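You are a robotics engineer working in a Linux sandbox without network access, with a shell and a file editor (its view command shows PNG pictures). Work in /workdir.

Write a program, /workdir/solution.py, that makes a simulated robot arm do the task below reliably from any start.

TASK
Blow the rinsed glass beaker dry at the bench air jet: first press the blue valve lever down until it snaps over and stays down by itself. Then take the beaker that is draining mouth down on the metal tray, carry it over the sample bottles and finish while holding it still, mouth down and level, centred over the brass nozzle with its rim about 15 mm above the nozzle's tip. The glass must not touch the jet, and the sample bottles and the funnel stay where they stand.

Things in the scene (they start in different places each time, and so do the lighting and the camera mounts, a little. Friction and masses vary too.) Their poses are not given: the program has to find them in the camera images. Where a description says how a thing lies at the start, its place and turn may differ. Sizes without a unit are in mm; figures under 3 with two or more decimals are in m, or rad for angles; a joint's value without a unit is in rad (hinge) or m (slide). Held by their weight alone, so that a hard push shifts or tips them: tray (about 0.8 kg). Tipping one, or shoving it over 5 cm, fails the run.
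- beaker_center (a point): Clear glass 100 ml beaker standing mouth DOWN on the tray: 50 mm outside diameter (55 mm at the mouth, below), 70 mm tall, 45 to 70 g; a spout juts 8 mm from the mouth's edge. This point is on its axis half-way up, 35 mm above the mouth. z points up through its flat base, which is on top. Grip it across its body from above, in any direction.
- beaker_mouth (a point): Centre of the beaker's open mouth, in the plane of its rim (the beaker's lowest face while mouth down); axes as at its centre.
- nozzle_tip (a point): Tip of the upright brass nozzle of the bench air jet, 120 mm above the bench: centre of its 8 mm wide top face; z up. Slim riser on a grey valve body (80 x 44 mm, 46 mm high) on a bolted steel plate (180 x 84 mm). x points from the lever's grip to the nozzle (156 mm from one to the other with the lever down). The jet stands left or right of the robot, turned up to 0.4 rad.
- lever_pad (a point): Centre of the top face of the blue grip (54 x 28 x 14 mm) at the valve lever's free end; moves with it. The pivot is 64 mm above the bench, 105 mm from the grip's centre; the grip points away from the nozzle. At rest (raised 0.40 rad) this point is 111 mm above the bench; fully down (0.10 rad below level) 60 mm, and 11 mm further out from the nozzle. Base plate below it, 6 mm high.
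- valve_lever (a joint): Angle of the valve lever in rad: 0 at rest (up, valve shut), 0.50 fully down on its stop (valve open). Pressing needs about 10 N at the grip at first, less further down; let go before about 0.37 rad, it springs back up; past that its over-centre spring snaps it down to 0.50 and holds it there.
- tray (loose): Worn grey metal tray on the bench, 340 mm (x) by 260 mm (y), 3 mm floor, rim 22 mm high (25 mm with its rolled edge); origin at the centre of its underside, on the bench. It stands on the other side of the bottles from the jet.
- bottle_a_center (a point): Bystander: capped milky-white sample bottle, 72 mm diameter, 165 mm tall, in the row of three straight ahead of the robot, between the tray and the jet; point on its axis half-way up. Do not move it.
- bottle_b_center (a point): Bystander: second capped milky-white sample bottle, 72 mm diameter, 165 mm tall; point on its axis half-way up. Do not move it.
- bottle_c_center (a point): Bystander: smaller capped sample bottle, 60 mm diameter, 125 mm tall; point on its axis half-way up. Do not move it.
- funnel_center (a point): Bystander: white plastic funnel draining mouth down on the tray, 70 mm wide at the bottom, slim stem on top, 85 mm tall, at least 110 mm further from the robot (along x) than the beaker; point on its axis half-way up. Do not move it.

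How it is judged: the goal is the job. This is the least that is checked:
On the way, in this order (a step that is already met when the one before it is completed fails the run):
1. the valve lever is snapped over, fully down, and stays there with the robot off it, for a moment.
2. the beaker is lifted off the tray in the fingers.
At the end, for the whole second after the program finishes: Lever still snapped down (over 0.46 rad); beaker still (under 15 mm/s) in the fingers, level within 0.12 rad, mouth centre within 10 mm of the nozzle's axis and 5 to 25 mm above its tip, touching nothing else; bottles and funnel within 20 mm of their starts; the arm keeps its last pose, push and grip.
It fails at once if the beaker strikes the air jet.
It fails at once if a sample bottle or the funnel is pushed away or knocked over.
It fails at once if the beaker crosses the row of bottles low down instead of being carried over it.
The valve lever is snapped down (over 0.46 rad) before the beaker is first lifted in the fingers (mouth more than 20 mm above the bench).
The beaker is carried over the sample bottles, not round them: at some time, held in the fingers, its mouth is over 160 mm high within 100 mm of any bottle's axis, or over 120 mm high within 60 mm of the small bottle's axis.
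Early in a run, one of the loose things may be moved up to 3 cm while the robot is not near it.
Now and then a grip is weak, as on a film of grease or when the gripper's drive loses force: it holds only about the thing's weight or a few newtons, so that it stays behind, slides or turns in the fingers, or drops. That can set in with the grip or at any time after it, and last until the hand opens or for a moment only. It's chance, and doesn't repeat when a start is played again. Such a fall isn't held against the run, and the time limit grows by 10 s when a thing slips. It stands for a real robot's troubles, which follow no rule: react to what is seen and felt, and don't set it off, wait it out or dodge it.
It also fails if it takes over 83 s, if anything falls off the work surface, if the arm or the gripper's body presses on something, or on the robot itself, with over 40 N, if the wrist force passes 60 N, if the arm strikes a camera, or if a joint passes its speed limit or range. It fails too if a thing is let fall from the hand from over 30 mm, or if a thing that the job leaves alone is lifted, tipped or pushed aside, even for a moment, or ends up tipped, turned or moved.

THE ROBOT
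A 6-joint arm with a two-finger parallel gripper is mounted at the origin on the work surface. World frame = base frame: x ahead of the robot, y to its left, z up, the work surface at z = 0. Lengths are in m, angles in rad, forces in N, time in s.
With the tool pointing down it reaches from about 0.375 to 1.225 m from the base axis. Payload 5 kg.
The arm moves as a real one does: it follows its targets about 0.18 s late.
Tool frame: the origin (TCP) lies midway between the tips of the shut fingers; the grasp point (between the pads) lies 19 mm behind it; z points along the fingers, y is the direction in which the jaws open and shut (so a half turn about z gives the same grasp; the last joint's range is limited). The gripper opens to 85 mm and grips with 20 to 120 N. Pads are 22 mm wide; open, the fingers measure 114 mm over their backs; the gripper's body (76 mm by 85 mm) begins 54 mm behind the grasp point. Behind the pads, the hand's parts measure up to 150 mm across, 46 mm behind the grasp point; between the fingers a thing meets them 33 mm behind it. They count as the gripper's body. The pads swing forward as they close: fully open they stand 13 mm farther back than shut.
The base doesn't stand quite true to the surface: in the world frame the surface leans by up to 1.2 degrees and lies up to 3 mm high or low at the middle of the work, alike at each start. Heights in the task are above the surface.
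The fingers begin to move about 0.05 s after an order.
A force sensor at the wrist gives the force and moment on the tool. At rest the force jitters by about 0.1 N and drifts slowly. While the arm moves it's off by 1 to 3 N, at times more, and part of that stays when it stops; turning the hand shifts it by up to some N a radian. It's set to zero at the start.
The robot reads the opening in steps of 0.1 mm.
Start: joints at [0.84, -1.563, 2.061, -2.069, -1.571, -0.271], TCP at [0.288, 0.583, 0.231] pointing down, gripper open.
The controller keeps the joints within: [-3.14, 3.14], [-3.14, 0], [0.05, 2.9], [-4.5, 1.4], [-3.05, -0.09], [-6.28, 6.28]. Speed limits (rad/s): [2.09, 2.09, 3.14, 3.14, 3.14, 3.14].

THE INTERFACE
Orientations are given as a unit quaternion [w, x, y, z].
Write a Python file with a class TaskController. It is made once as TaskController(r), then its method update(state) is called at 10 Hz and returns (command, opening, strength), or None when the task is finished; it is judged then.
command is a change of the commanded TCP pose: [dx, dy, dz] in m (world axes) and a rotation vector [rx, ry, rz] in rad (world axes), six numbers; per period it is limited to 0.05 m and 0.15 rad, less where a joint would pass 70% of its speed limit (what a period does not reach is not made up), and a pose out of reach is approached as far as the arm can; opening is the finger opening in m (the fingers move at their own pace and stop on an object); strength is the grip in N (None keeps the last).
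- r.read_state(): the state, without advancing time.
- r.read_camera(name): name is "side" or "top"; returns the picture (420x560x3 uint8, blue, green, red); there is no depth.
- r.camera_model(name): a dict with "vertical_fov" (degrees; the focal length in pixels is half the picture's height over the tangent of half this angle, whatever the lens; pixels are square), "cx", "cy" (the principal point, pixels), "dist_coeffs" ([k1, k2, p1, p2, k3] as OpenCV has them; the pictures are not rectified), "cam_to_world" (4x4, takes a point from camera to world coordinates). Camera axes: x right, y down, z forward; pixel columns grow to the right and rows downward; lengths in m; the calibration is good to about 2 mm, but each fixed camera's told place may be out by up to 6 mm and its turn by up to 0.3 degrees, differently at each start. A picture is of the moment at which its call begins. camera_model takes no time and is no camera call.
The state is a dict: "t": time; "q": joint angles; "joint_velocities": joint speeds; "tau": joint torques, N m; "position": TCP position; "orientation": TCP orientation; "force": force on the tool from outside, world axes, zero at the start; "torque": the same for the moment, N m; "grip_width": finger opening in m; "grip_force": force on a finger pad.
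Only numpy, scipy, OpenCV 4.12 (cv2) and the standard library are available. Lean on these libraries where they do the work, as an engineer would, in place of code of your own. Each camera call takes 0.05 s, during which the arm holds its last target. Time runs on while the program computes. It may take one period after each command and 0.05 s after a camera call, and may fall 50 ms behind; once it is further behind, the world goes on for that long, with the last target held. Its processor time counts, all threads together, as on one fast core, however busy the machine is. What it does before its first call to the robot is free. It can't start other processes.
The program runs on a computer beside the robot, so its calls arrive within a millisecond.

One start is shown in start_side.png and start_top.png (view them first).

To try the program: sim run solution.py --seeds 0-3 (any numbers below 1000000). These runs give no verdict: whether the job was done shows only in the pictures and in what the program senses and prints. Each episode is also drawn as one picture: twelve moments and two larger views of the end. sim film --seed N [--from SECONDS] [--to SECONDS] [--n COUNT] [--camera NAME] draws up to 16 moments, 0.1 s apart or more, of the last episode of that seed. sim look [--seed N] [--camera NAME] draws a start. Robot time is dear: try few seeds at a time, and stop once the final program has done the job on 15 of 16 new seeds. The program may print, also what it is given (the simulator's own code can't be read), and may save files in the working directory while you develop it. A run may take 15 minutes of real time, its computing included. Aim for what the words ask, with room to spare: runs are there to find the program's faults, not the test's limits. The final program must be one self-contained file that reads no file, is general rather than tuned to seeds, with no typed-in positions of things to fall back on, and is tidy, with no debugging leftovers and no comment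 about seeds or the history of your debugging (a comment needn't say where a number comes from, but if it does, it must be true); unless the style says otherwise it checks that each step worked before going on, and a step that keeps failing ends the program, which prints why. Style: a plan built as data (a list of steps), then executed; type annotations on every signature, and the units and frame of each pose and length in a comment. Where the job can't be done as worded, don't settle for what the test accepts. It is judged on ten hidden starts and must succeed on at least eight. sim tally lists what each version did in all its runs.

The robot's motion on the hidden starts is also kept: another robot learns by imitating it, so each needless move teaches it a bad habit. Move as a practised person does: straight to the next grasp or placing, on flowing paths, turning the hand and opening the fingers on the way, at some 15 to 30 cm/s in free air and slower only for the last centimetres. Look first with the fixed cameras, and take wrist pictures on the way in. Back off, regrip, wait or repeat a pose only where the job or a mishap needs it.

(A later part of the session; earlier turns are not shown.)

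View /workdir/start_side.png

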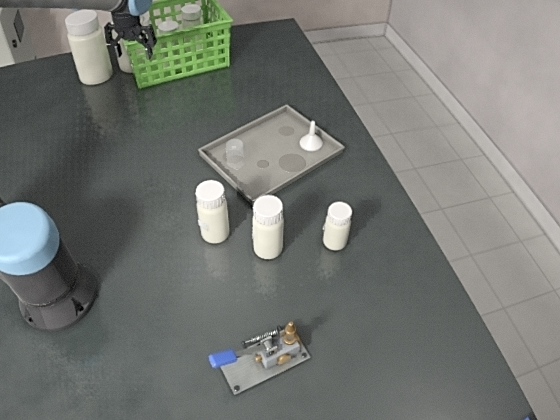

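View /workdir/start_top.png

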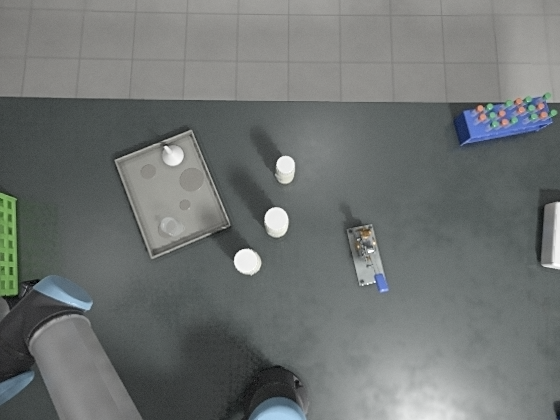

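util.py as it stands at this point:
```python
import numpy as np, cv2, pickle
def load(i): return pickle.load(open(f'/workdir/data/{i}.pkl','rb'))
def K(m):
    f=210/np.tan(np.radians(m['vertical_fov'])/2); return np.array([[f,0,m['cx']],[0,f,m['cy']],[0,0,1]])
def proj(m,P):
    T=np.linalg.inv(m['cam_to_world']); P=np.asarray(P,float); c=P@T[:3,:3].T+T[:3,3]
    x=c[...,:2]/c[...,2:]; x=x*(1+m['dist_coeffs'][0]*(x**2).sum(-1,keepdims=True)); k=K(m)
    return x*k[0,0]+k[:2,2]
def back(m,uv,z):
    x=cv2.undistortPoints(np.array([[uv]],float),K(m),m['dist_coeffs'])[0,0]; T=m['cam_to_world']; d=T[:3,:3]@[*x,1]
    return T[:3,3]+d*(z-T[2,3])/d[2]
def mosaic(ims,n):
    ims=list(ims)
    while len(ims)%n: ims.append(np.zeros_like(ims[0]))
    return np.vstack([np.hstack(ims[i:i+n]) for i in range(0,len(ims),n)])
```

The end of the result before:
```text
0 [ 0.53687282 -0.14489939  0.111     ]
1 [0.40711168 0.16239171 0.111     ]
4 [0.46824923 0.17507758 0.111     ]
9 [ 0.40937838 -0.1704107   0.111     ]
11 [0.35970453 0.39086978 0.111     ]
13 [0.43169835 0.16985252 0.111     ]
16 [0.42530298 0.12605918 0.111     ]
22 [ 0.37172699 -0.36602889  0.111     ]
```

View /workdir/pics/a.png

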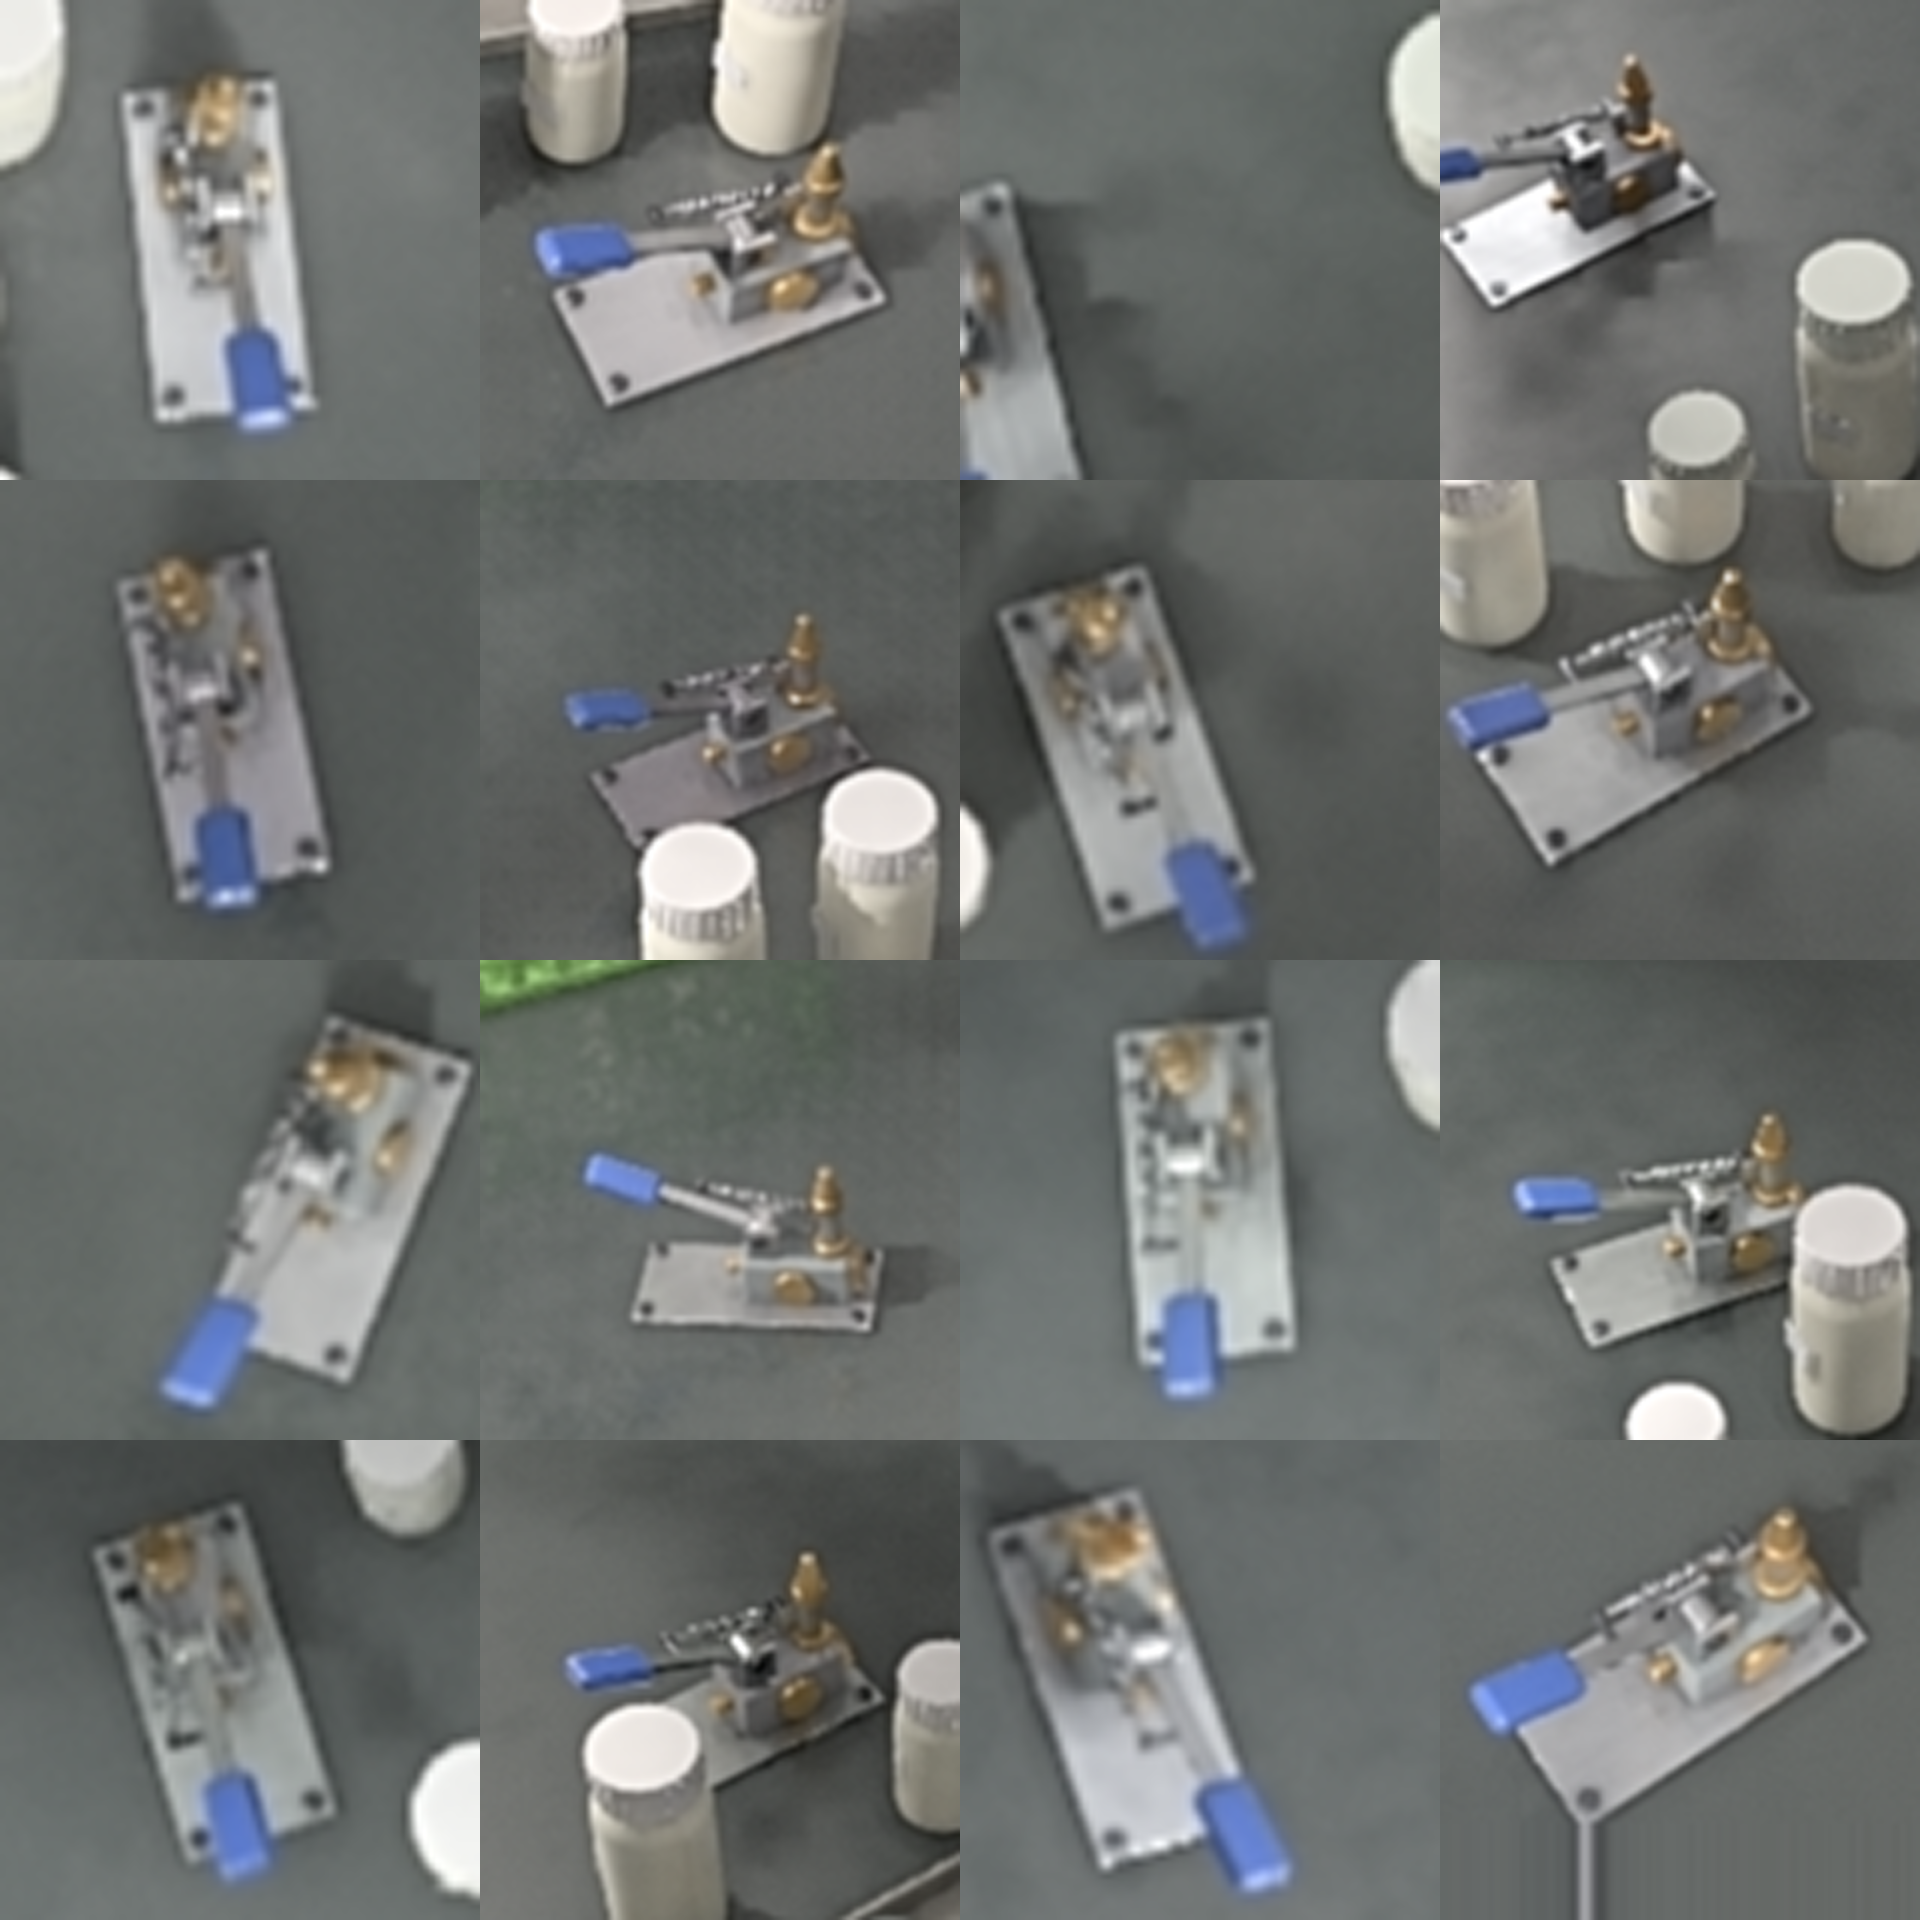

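```bash
cd /workdir; cat > v1.py <<'E'
from util import *
from scipy import ndimage as ni
px={0:(118,164),1:(254,131),2:(85,122),3:(98,174),4:(265,125),5:(268,132),6:(70,163),7:(105,113),8:(72,152),9:(78,128),10:(256,137),11:(300,141),12:(86,144),13:(298,142),14:(82,127),15:(95,180),16:(207,140),17:(71,152),18:(109,105),19:(91,134),20:(74,145),21:(76,104),22:(59,122),23:(90,122)}
ims=[]
for i in [0,1,9,11,12,14,15,18,19,22]:
  d=load(i); P=back(d['model']['top'],np.add(px[i],(110,90)),.045)
  for c in('top','side'):
    p=proj(d['model'][c],P); im=np.mean(d['img'][c],0).astype(np.float32); r=30
    a=cv2.getRectSubPix(im,(2*r,2*r),tuple(map(float,p)))
    m=np.median(a,(0,1))
    ims.append(cv2.resize(np.clip((a-m.mean())*3+128,0,255).astype(np.uint8),(240,240),interpolation=cv2.INTER_CUBIC))
    b=np.log(a[...,0]+a[...,1])-np.log(2*a[...,2]); b-=np.median(b)
    ims.append(cv2.resize(np.repeat(np.clip(b*1500+100,0,255).astype(np.uint8)[...,None],3,2),(240,240),interpolation=cv2.INTER_CUBIC))
cv2.imwrite('pics/a.png',mosaic(ims,8))
E
python3 v1.py
```

View /workdir/pics/a.png

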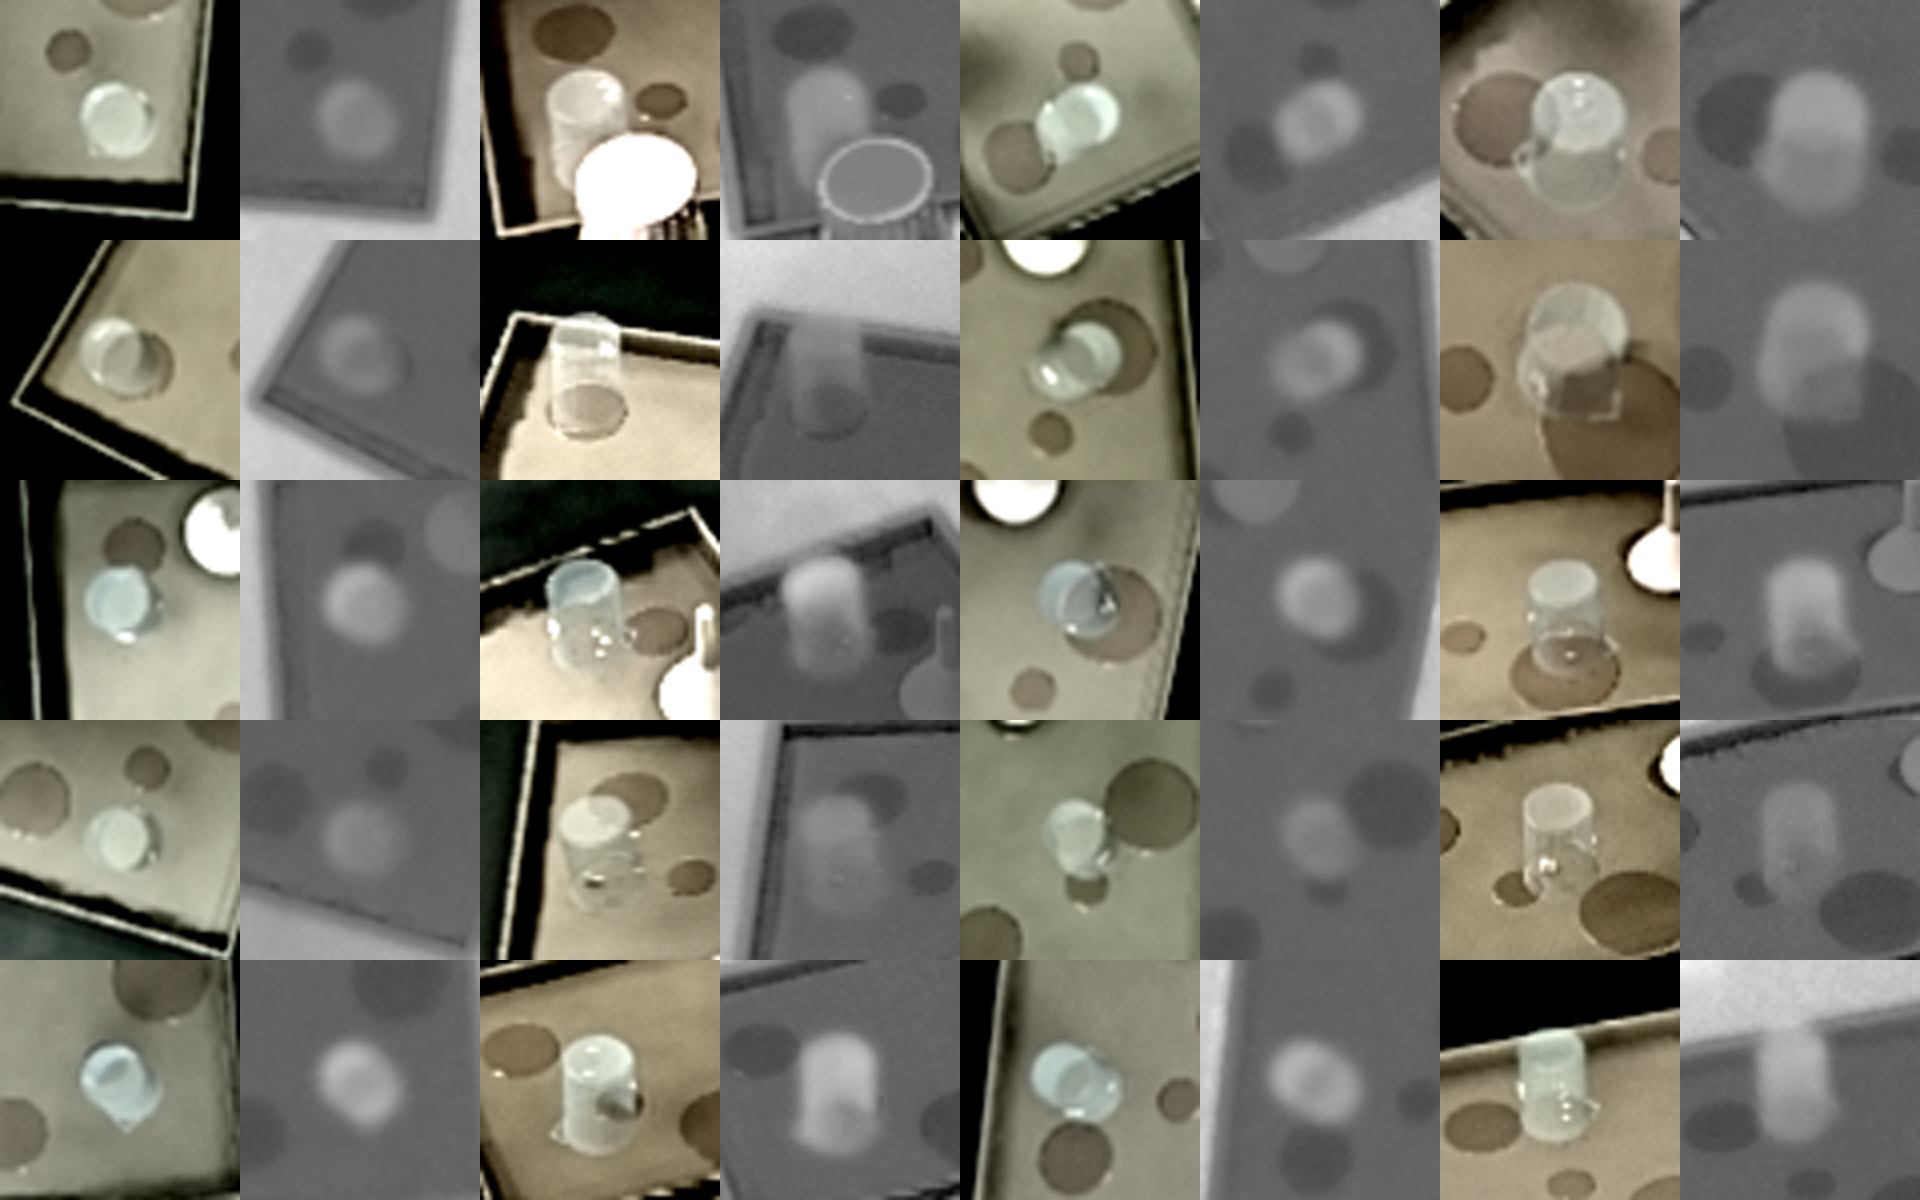

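```bash
cd /workdir; cat > v2.py <<'E'
from util import *
from scipy import ndimage as ni
ims=[]
for i in [0,1,4,9,11,12,15,16]:
  d=load(i)
  for c in ('top','side'):
    a=d['img'][c][0].astype(np.float32)+1
    b=np.log(a[...,0]+a[...,1])-np.log(2*a[...,2])
    ims.append(np.clip(b*1200+128,0,255).astype(np.uint8))
cv2.imwrite('pics/a.png',mosaic(ims,4))
# rectified jet views
ims=[]
for i in [0,3,7,11,13,22]:
  d=load(i); t=np.mean(d['img']['top'],0)
  b=(t[...,0]-t[...,2]>60); b[:,:130]=0;b[:,440:]=0;b[340:]=0
  v,u=np.nonzero(b); P=back(d['model']['top'],(u.mean(),v.mean()),.111)
  for c in ('top','side'):
    X,Y=np.meshgrid(np.arange(-50,250,.6),np.arange(90,-90,-.6))
    uv=proj(d['model'][c],np.stack([P[0]+X/1e3,P[1]+Y/1e3,0*X+.006],-1)).astype(np.float32)
    ims.append(cv2.remap(np.mean(d['img'][c],0).astype(np.uint8),uv[...,0],uv[...,1],cv2.INTER_CUBIC))
cv2.imwrite('pics/b.png',mosaic(ims,4))
E
python3 v2.py
```

View /workdir/pics/a.png

View /workdir/pics/b.png

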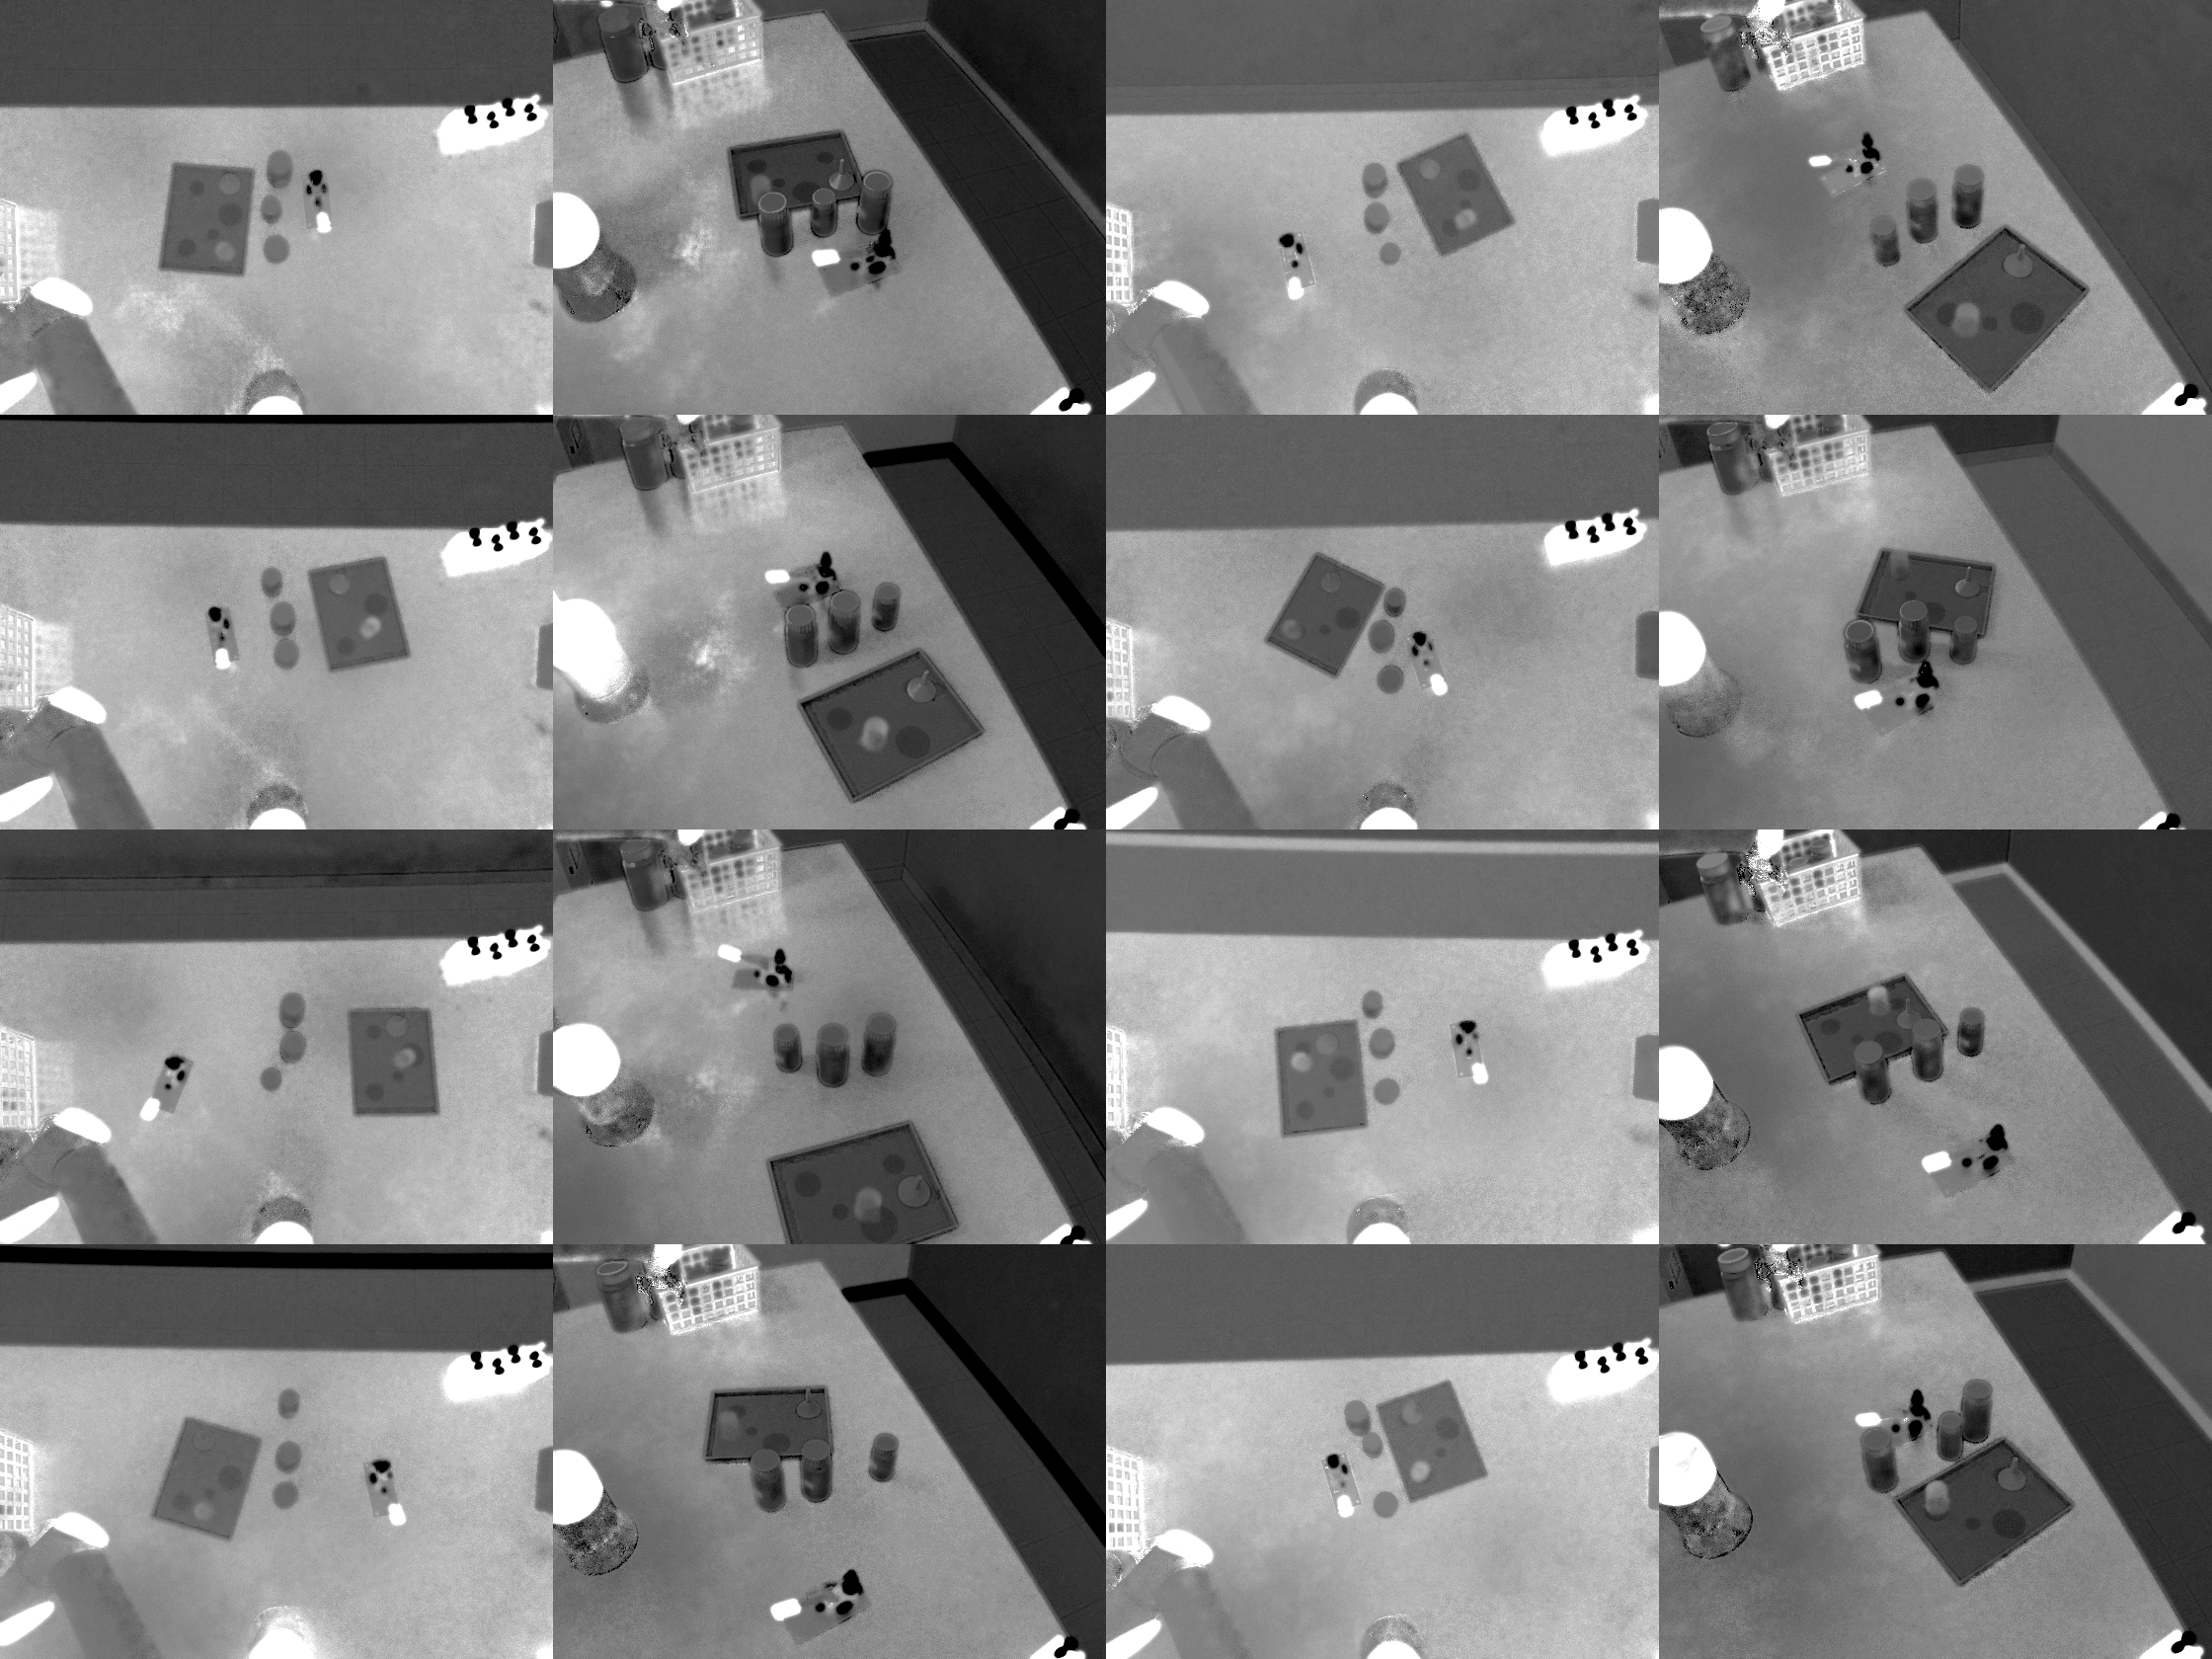

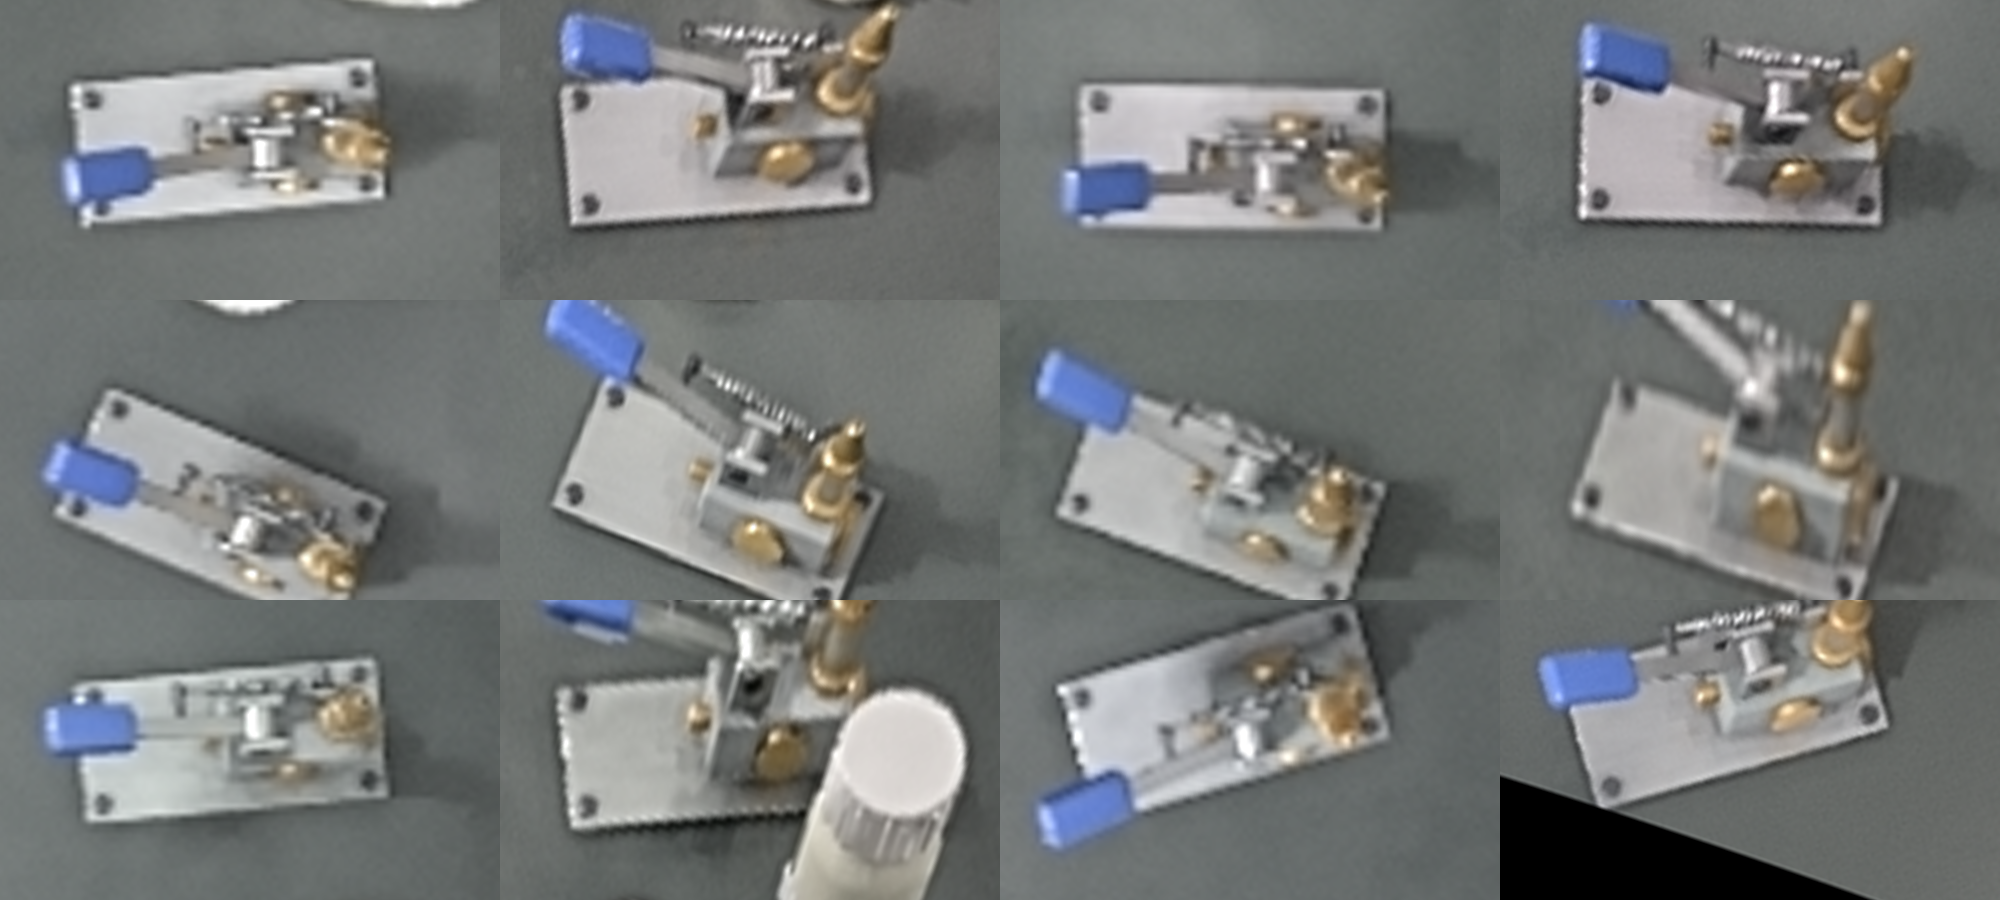

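```bash
cd /workdir; cat > per.py <<'E'
from __future__ import annotations
import itertools
from dataclasses import dataclass
import cv2, numpy as np
from scipy import ndimage, optimize
from scipy.spatial.transform import Rotation
Array=np.ndarray
BENCH_TO_WORLD=np.eye(4)
class View:
    def __init__(self,picture,model):
        focal=picture.shape[0]/2/np.tan(np.radians(model['vertical_fov'])/2)
        self.matrix=np.array([[focal,0,model['cx']],[0,focal,model['cy']],[0,0,1]])
        self.distortion=np.asarray(model['dist_coeffs'],float)
        pose=np.linalg.inv(BENCH_TO_WORLD)@np.asarray(model['cam_to_world'])
        self.axes,self.eye=pose[:3,:3],pose[:3,3]
        self.picture=picture
        b,g,r=cv2.split(picture.astype(np.float32)+4)
        self.grey=cv2.GaussianBlur(np.log(b+g+r),(0,0),.6)
        self.tint=np.log((b+g)/(2*r))
        self.blue=(b-r)/100
    def project(self,p):
        c=((p-self.eye)@self.axes).reshape(-1,3)
        x=c[:,:2]/c[:,2:]; x=x*(1+self.distortion[0]*(x**2).sum(-1,keepdims=True))
        return (x*self.matrix[0,0]+self.matrix[:2,2]).reshape(p.shape[:-1]+(2,))
    def locate(self,px,z):
        x=cv2.undistortPoints(np.asarray(px,float).reshape(-1,1,2),self.matrix,self.distortion)[:,0]
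        d=np.c_[x,np.ones(len(x))]@self.axes.T
        return (self.eye+d*((z-self.eye[2])/d[:,2:])).reshape(np.shape(px)[:-1]+(3,))
    def outline(self,p,n=48):
        hull=cv2.convexHull(self.project(p).astype(np.float32))[:,0].astype(float)
        hull=np.vstack([hull,hull[:1]]); e=np.diff(hull,axis=0); L=np.linalg.norm(e,axis=1)
        s=np.r_[0,np.cumsum(L)]; at=(np.arange(n)+.5)/n*s[-1]; i=np.searchsorted(s,at)-1
        t=e[i]/L[i,None]
        return hull[i]+t*(at-s[i])[:,None],t[:,::-1]*[1,-1]
    def contrast(self,chan,p,reach,scale,n=48):
        e,nr=self.outline(p,n)
        return np.tanh((sample(chan,e-reach*nr)-sample(chan,e+reach*nr))/scale).mean()
def sample(ch,px): return ndimage.map_coordinates(ch,[px[...,1],px[...,0]],order=1,mode='nearest')
def rings(*prof):
    a=np.linspace(0,2*np.pi,24,endpoint=False)
    return np.vstack([np.c_[r*np.cos(a),r*np.sin(a),np.full(24,z)] for r,z in prof])
def box(c,s): return np.array(list(itertools.product((-.5,.5),repeat=3)))*s+c
def place(p,pose):
    c,s=np.cos(pose[2]),np.sin(pose[2])
    return p@np.array([[c,s,0],[-s,c,0],[0,0,1]])+[pose[0],pose[1],0]
def maximise(f,x0,steps):
    steps=np.asarray(steps); n=len(steps)
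    r=optimize.minimize(lambda u:-f(x0+u*steps),np.zeros(n),method='Nelder-Mead',options=dict(initial_simplex=np.vstack([np.zeros(n),np.eye(n)])-.25,xatol=.05,fatol=1))
    return x0+r.x*steps,-r.fun
PIVOT=np.array([-.051,0,.064])
def on_lever(p,a): return Rotation.from_rotvec([0,.4-a,0]).apply(p)+PIVOT
GRIP=box([-.105,0,0],[.054,.028,.014])
def blobs(mask,lo,hi):
    n,l,st,c=cv2.connectedComponentsWithStats(mask.astype(np.uint8))
    k=(st[:,4]>=lo)&(st[:,4]<=hi); k[0]=False
    return c[k]
def rough_jet(top,side):
    best=(-9,None)
    for pad in top.locate(blobs(top.blue>.45,60,400),.105):
        for noz in top.locate(blobs(top.blue<-.25,15,400),.075):
            d=noz-pad; yaw=np.arctan2(d[1],d[0])
            if abs(np.hypot(*d[:2])-.147)<.025 and abs(yaw)<.7:
                pose=np.array([pad[0]+.148*np.cos(yaw),pad[1]+.148*np.sin(yaw),yaw])
                s=top.contrast(top.blue,place(on_lever(GRIP,0),pose),2,.4)-abs(np.hypot(*d[:2])-.147)*10
                if s>best[0]: best=(s,pose)
    return best
E
cat > t1.py <<'E'
from per import *; from util import load,mosaic
import pickle
R=[]
for i in range(24):
    d=load(i); V=[View(d['img'][c][0],d['model'][c]) for c in('top','side')]
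    s,p=rough_jet(*V); row=[]
    for v in V:
        g=on_lever(GRIP,0)
        p1,s1=maximise(lambda x:v.contrast(v.blue,place(g,[*x,p[2]]),2.5,.8),p[:2],[.008]*2)
        pl=box([-.065,0,.006],[.18,.084,0])
        p2=np.r_[p1,p[2]]
        p2,s2=maximise(lambda x:v.contrast(v.grey,place(pl,x),2.5,.5,96),p2,[.004,.004,.04])
        p2,s2=maximise(lambda x:v.contrast(v.grey,place(pl,x),1,.5,96),p2,[.002,.002,.02])
        p1,s1=maximise(lambda x:v.contrast(v.blue,place(g,[*x,p2[2]]),1.5,.8),p1,[.004]*2)
        nz=rings((.004,.12),(.010,.098),(.010,.088))
        p3,s3=maximise(lambda x:v.contrast(-v.blue,place(nz,[*x,0]),1.5,.5),p2[:2],[.004]*2)
        row.append(np.r_[p2,s2,(p1-p2[:2])*1e3,s1,(p3-p2[:2])*1e3,s3])
    R.append(row); np.set_printoptions(precision=3,suppress=True,linewidth=200); print(i,row[0],'\n  ',row[1])
R=np.array(R); pickle.dump(R,open('jet.pkl','wb')); print(np.median(R,0)); print(R.std(0)); D=R[:,0,:3]-R[:,1,:3]; print(D.mean(0)*1e3,D.std(0)*1e3)
E
python3 t1.py
```

```text
0 [ 0.688 -0.134  0.084  0.674 -3.628  0.817  0.447 -6.463  1.92   0.56 ] 
   [ 0.68  -0.137  0.077  0.597 -2.165  2.111  0.439 -4.842  0.561  0.559]
1 [ 0.489  0.31   0.262  0.657 -3.729 -0.379  0.421 -6.013 -3.234  0.413] 
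   [ 0.494  0.292  0.252  0.619 -2.578  1.258  0.31  -5.078 -1.979  0.46 ]
2 [ 0.604 -0.247 -0.246  0.691 -4.804  2.825  0.456 -9.553  7.742  0.597] 
   [ 0.604 -0.241 -0.243  0.538 -4.287  4.316  0.457 -4.982  2.451  0.585]
3 [ 0.679 -0.231 -0.001  0.589 -4.821  2.849  0.444 -8.512  2.906  0.434] 
   [ 0.678 -0.23  -0.015  0.518 -2.618  4.464  0.396 -4.23   2.026  0.554]
4 [ 0.615  0.21   0.234  0.658 -2.872  0.289  0.408 -5.413 -2.343  0.462] 
   [ 0.615  0.208  0.25   0.376 -3.195  2.984  0.369 -4.911 -2.898  0.52 ]
5 [  0.667   0.256  -0.08    0.527  -3.815   1.898   0.455 -16.316  -8.095   0.368] 
   [ 0.665  0.256 -0.079  0.608 -2.706  4.592  0.432 -3.972  2.262  0.569]
6 [ 0.553 -0.135  0.147  0.67  -4.924 -0.116  0.433 -9.99   2.429  0.448] 
   [ 0.558 -0.13   0.121  0.602 -4.77   1.947  0.525 -3.594  4.741  0.498]
7 [  0.54   -0.204  -0.392   0.683  -4.122   2.902   0.52  -10.288   8.139   0.541] 
   [ 0.539 -0.198 -0.4    0.585 -4.796  4.24   0.556 -3.328  4.648  0.508]
8 [ 0.63  -0.188 -0.046  0.684 -4.784  1.399  0.409 -8.191  3.824  0.482] 
   [ 0.628 -0.192 -0.052  0.568 -3.546  3.571  0.383 -4.518  1.831  0.481]
9 [ 0.544 -0.119  0.284  0.768 -4.797 -0.051  0.423 -7.745  3.102  0.523] 
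   [ 0.533 -0.117  0.292  0.566 -3.784  1.94   0.324 -3.929 -0.441  0.391]
10 [ 0.568  0.236  0.145  0.619 -4.047  0.287  0.415 -9.684 -7.874  0.445] 
   [ 0.565  0.243  0.132  0.515 -3.486  1.641  0.4   -4.723  0.752  0.463]
11 [ 0.504  0.34  -0.341  0.638 -3.742  3.448  0.546 -7.755 -2.259  0.468] 
   [ 0.511  0.341 -0.34   0.549 -4.859  6.897  0.533 -6.033  3.053  0.547]
12 [ 0.623 -0.275  0.131  0.754 -4.505 -0.309  0.487 -6.014  1.533  0.402] 
   [ 0.619 -0.274  0.133  0.682 -3.683  2.519  0.399 -4.898  2.005  0.463]
13 [  0.585   0.181   0.089   0.701  -5.077   1.232   0.503 -11.461  -2.185   0.494] 
   [ 0.574  0.176  0.071  0.505 -2.824  3.756  0.475 -3.782  0.06   0.601]
14 [ 0.555 -0.316  0.211  0.669 -4.846 -0.891  0.492 -5.637  4.333  0.515] 
   [ 0.556 -0.322  0.205  0.651 -4.082  2.121  0.405 -4.628  3.106  0.411]
15 [ 0.534 -0.315  0.179  0.729 -4.631 -0.279  0.452 -5.48   3.304  0.432] 
   [ 0.532 -0.316  0.163  0.666 -4.336  1.674  0.384 -5.129  2.086  0.435]
16 [  0.572   0.169   0.294   0.696  -3.907   0.697   0.533 -12.06   -5.658   0.439] 
   [ 0.579  0.167  0.233  0.408 -4.593 -5.613  0.411 -8.48   1.277  0.57 ]
17 [ 0.605 -0.325 -0.055  0.562 -3.742  0.712  0.415 -8.555  6.261  0.462] 
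   [ 0.611 -0.33  -0.062  0.558 -4.782  2.412  0.471 -5.317  1.485  0.605]
18 [ 0.65  -0.316  0.112  0.688 -4.293 -0.015  0.504 -7.225  5.3    0.561] 
   [ 0.649 -0.312  0.108  0.684 -3.229  2.323  0.425 -4.288  1.958  0.511]
19 [ 0.585 -0.166  0.229  0.71  -4.195 -0.061  0.47  -6.509  3.946  0.522] 
   [ 0.583 -0.169  0.239  0.495 -4.023  3.347  0.425 -3.675  0.115  0.582]
20 [ 0.535 -0.23  -0.311  0.642 -5.126  3.944  0.433 -7.153  6.911  0.463] 
   [ 0.538 -0.227 -0.316  0.603 -4.533  4.231  0.525 -5.829  2.284  0.547]
21 [ 0.52  -0.218 -0.056  0.658 -5.214  1.388  0.486 -4.625  6.863  0.562] 
   [ 0.511 -0.225 -0.069  0.532 -3.983  2.198  0.458 -6.468 -0.665  0.548]
22 [ 0.519 -0.325  0.282  0.676 -4.948 -1.755  0.509 -6.402  1.662  0.577] 
   [ 0.519 -0.32   0.27   0.522 -4.606  0.931  0.49  -4.747  0.75   0.549]
23 [ 0.511 -0.272 -0.24   0.658 -5.451  2.192  0.51  -6.535  6.153  0.522] 
   [ 0.506 -0.27  -0.241  0.599 -3.569  3.557  0.564 -3.801  3.788  0.51 ]
[[ 0.57  -0.196  0.101  0.672 -4.568  0.704  0.456 -7.485  3.004  0.475]
 [ 0.57  -0.195  0.092  0.567 -3.883  2.465  0.428 -4.735  1.895  0.534]]
[[0.056 0.228 0.209 0.053 0.623 1.439 0.041 2.592 4.659 0.059]
 [0.055 0.226 0.207 0.074 0.795 2.175 0.067 1.089 1.824 0.058]]
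[1.164 0.455 7.791] [ 5.038  5.411 14.34 ]
```

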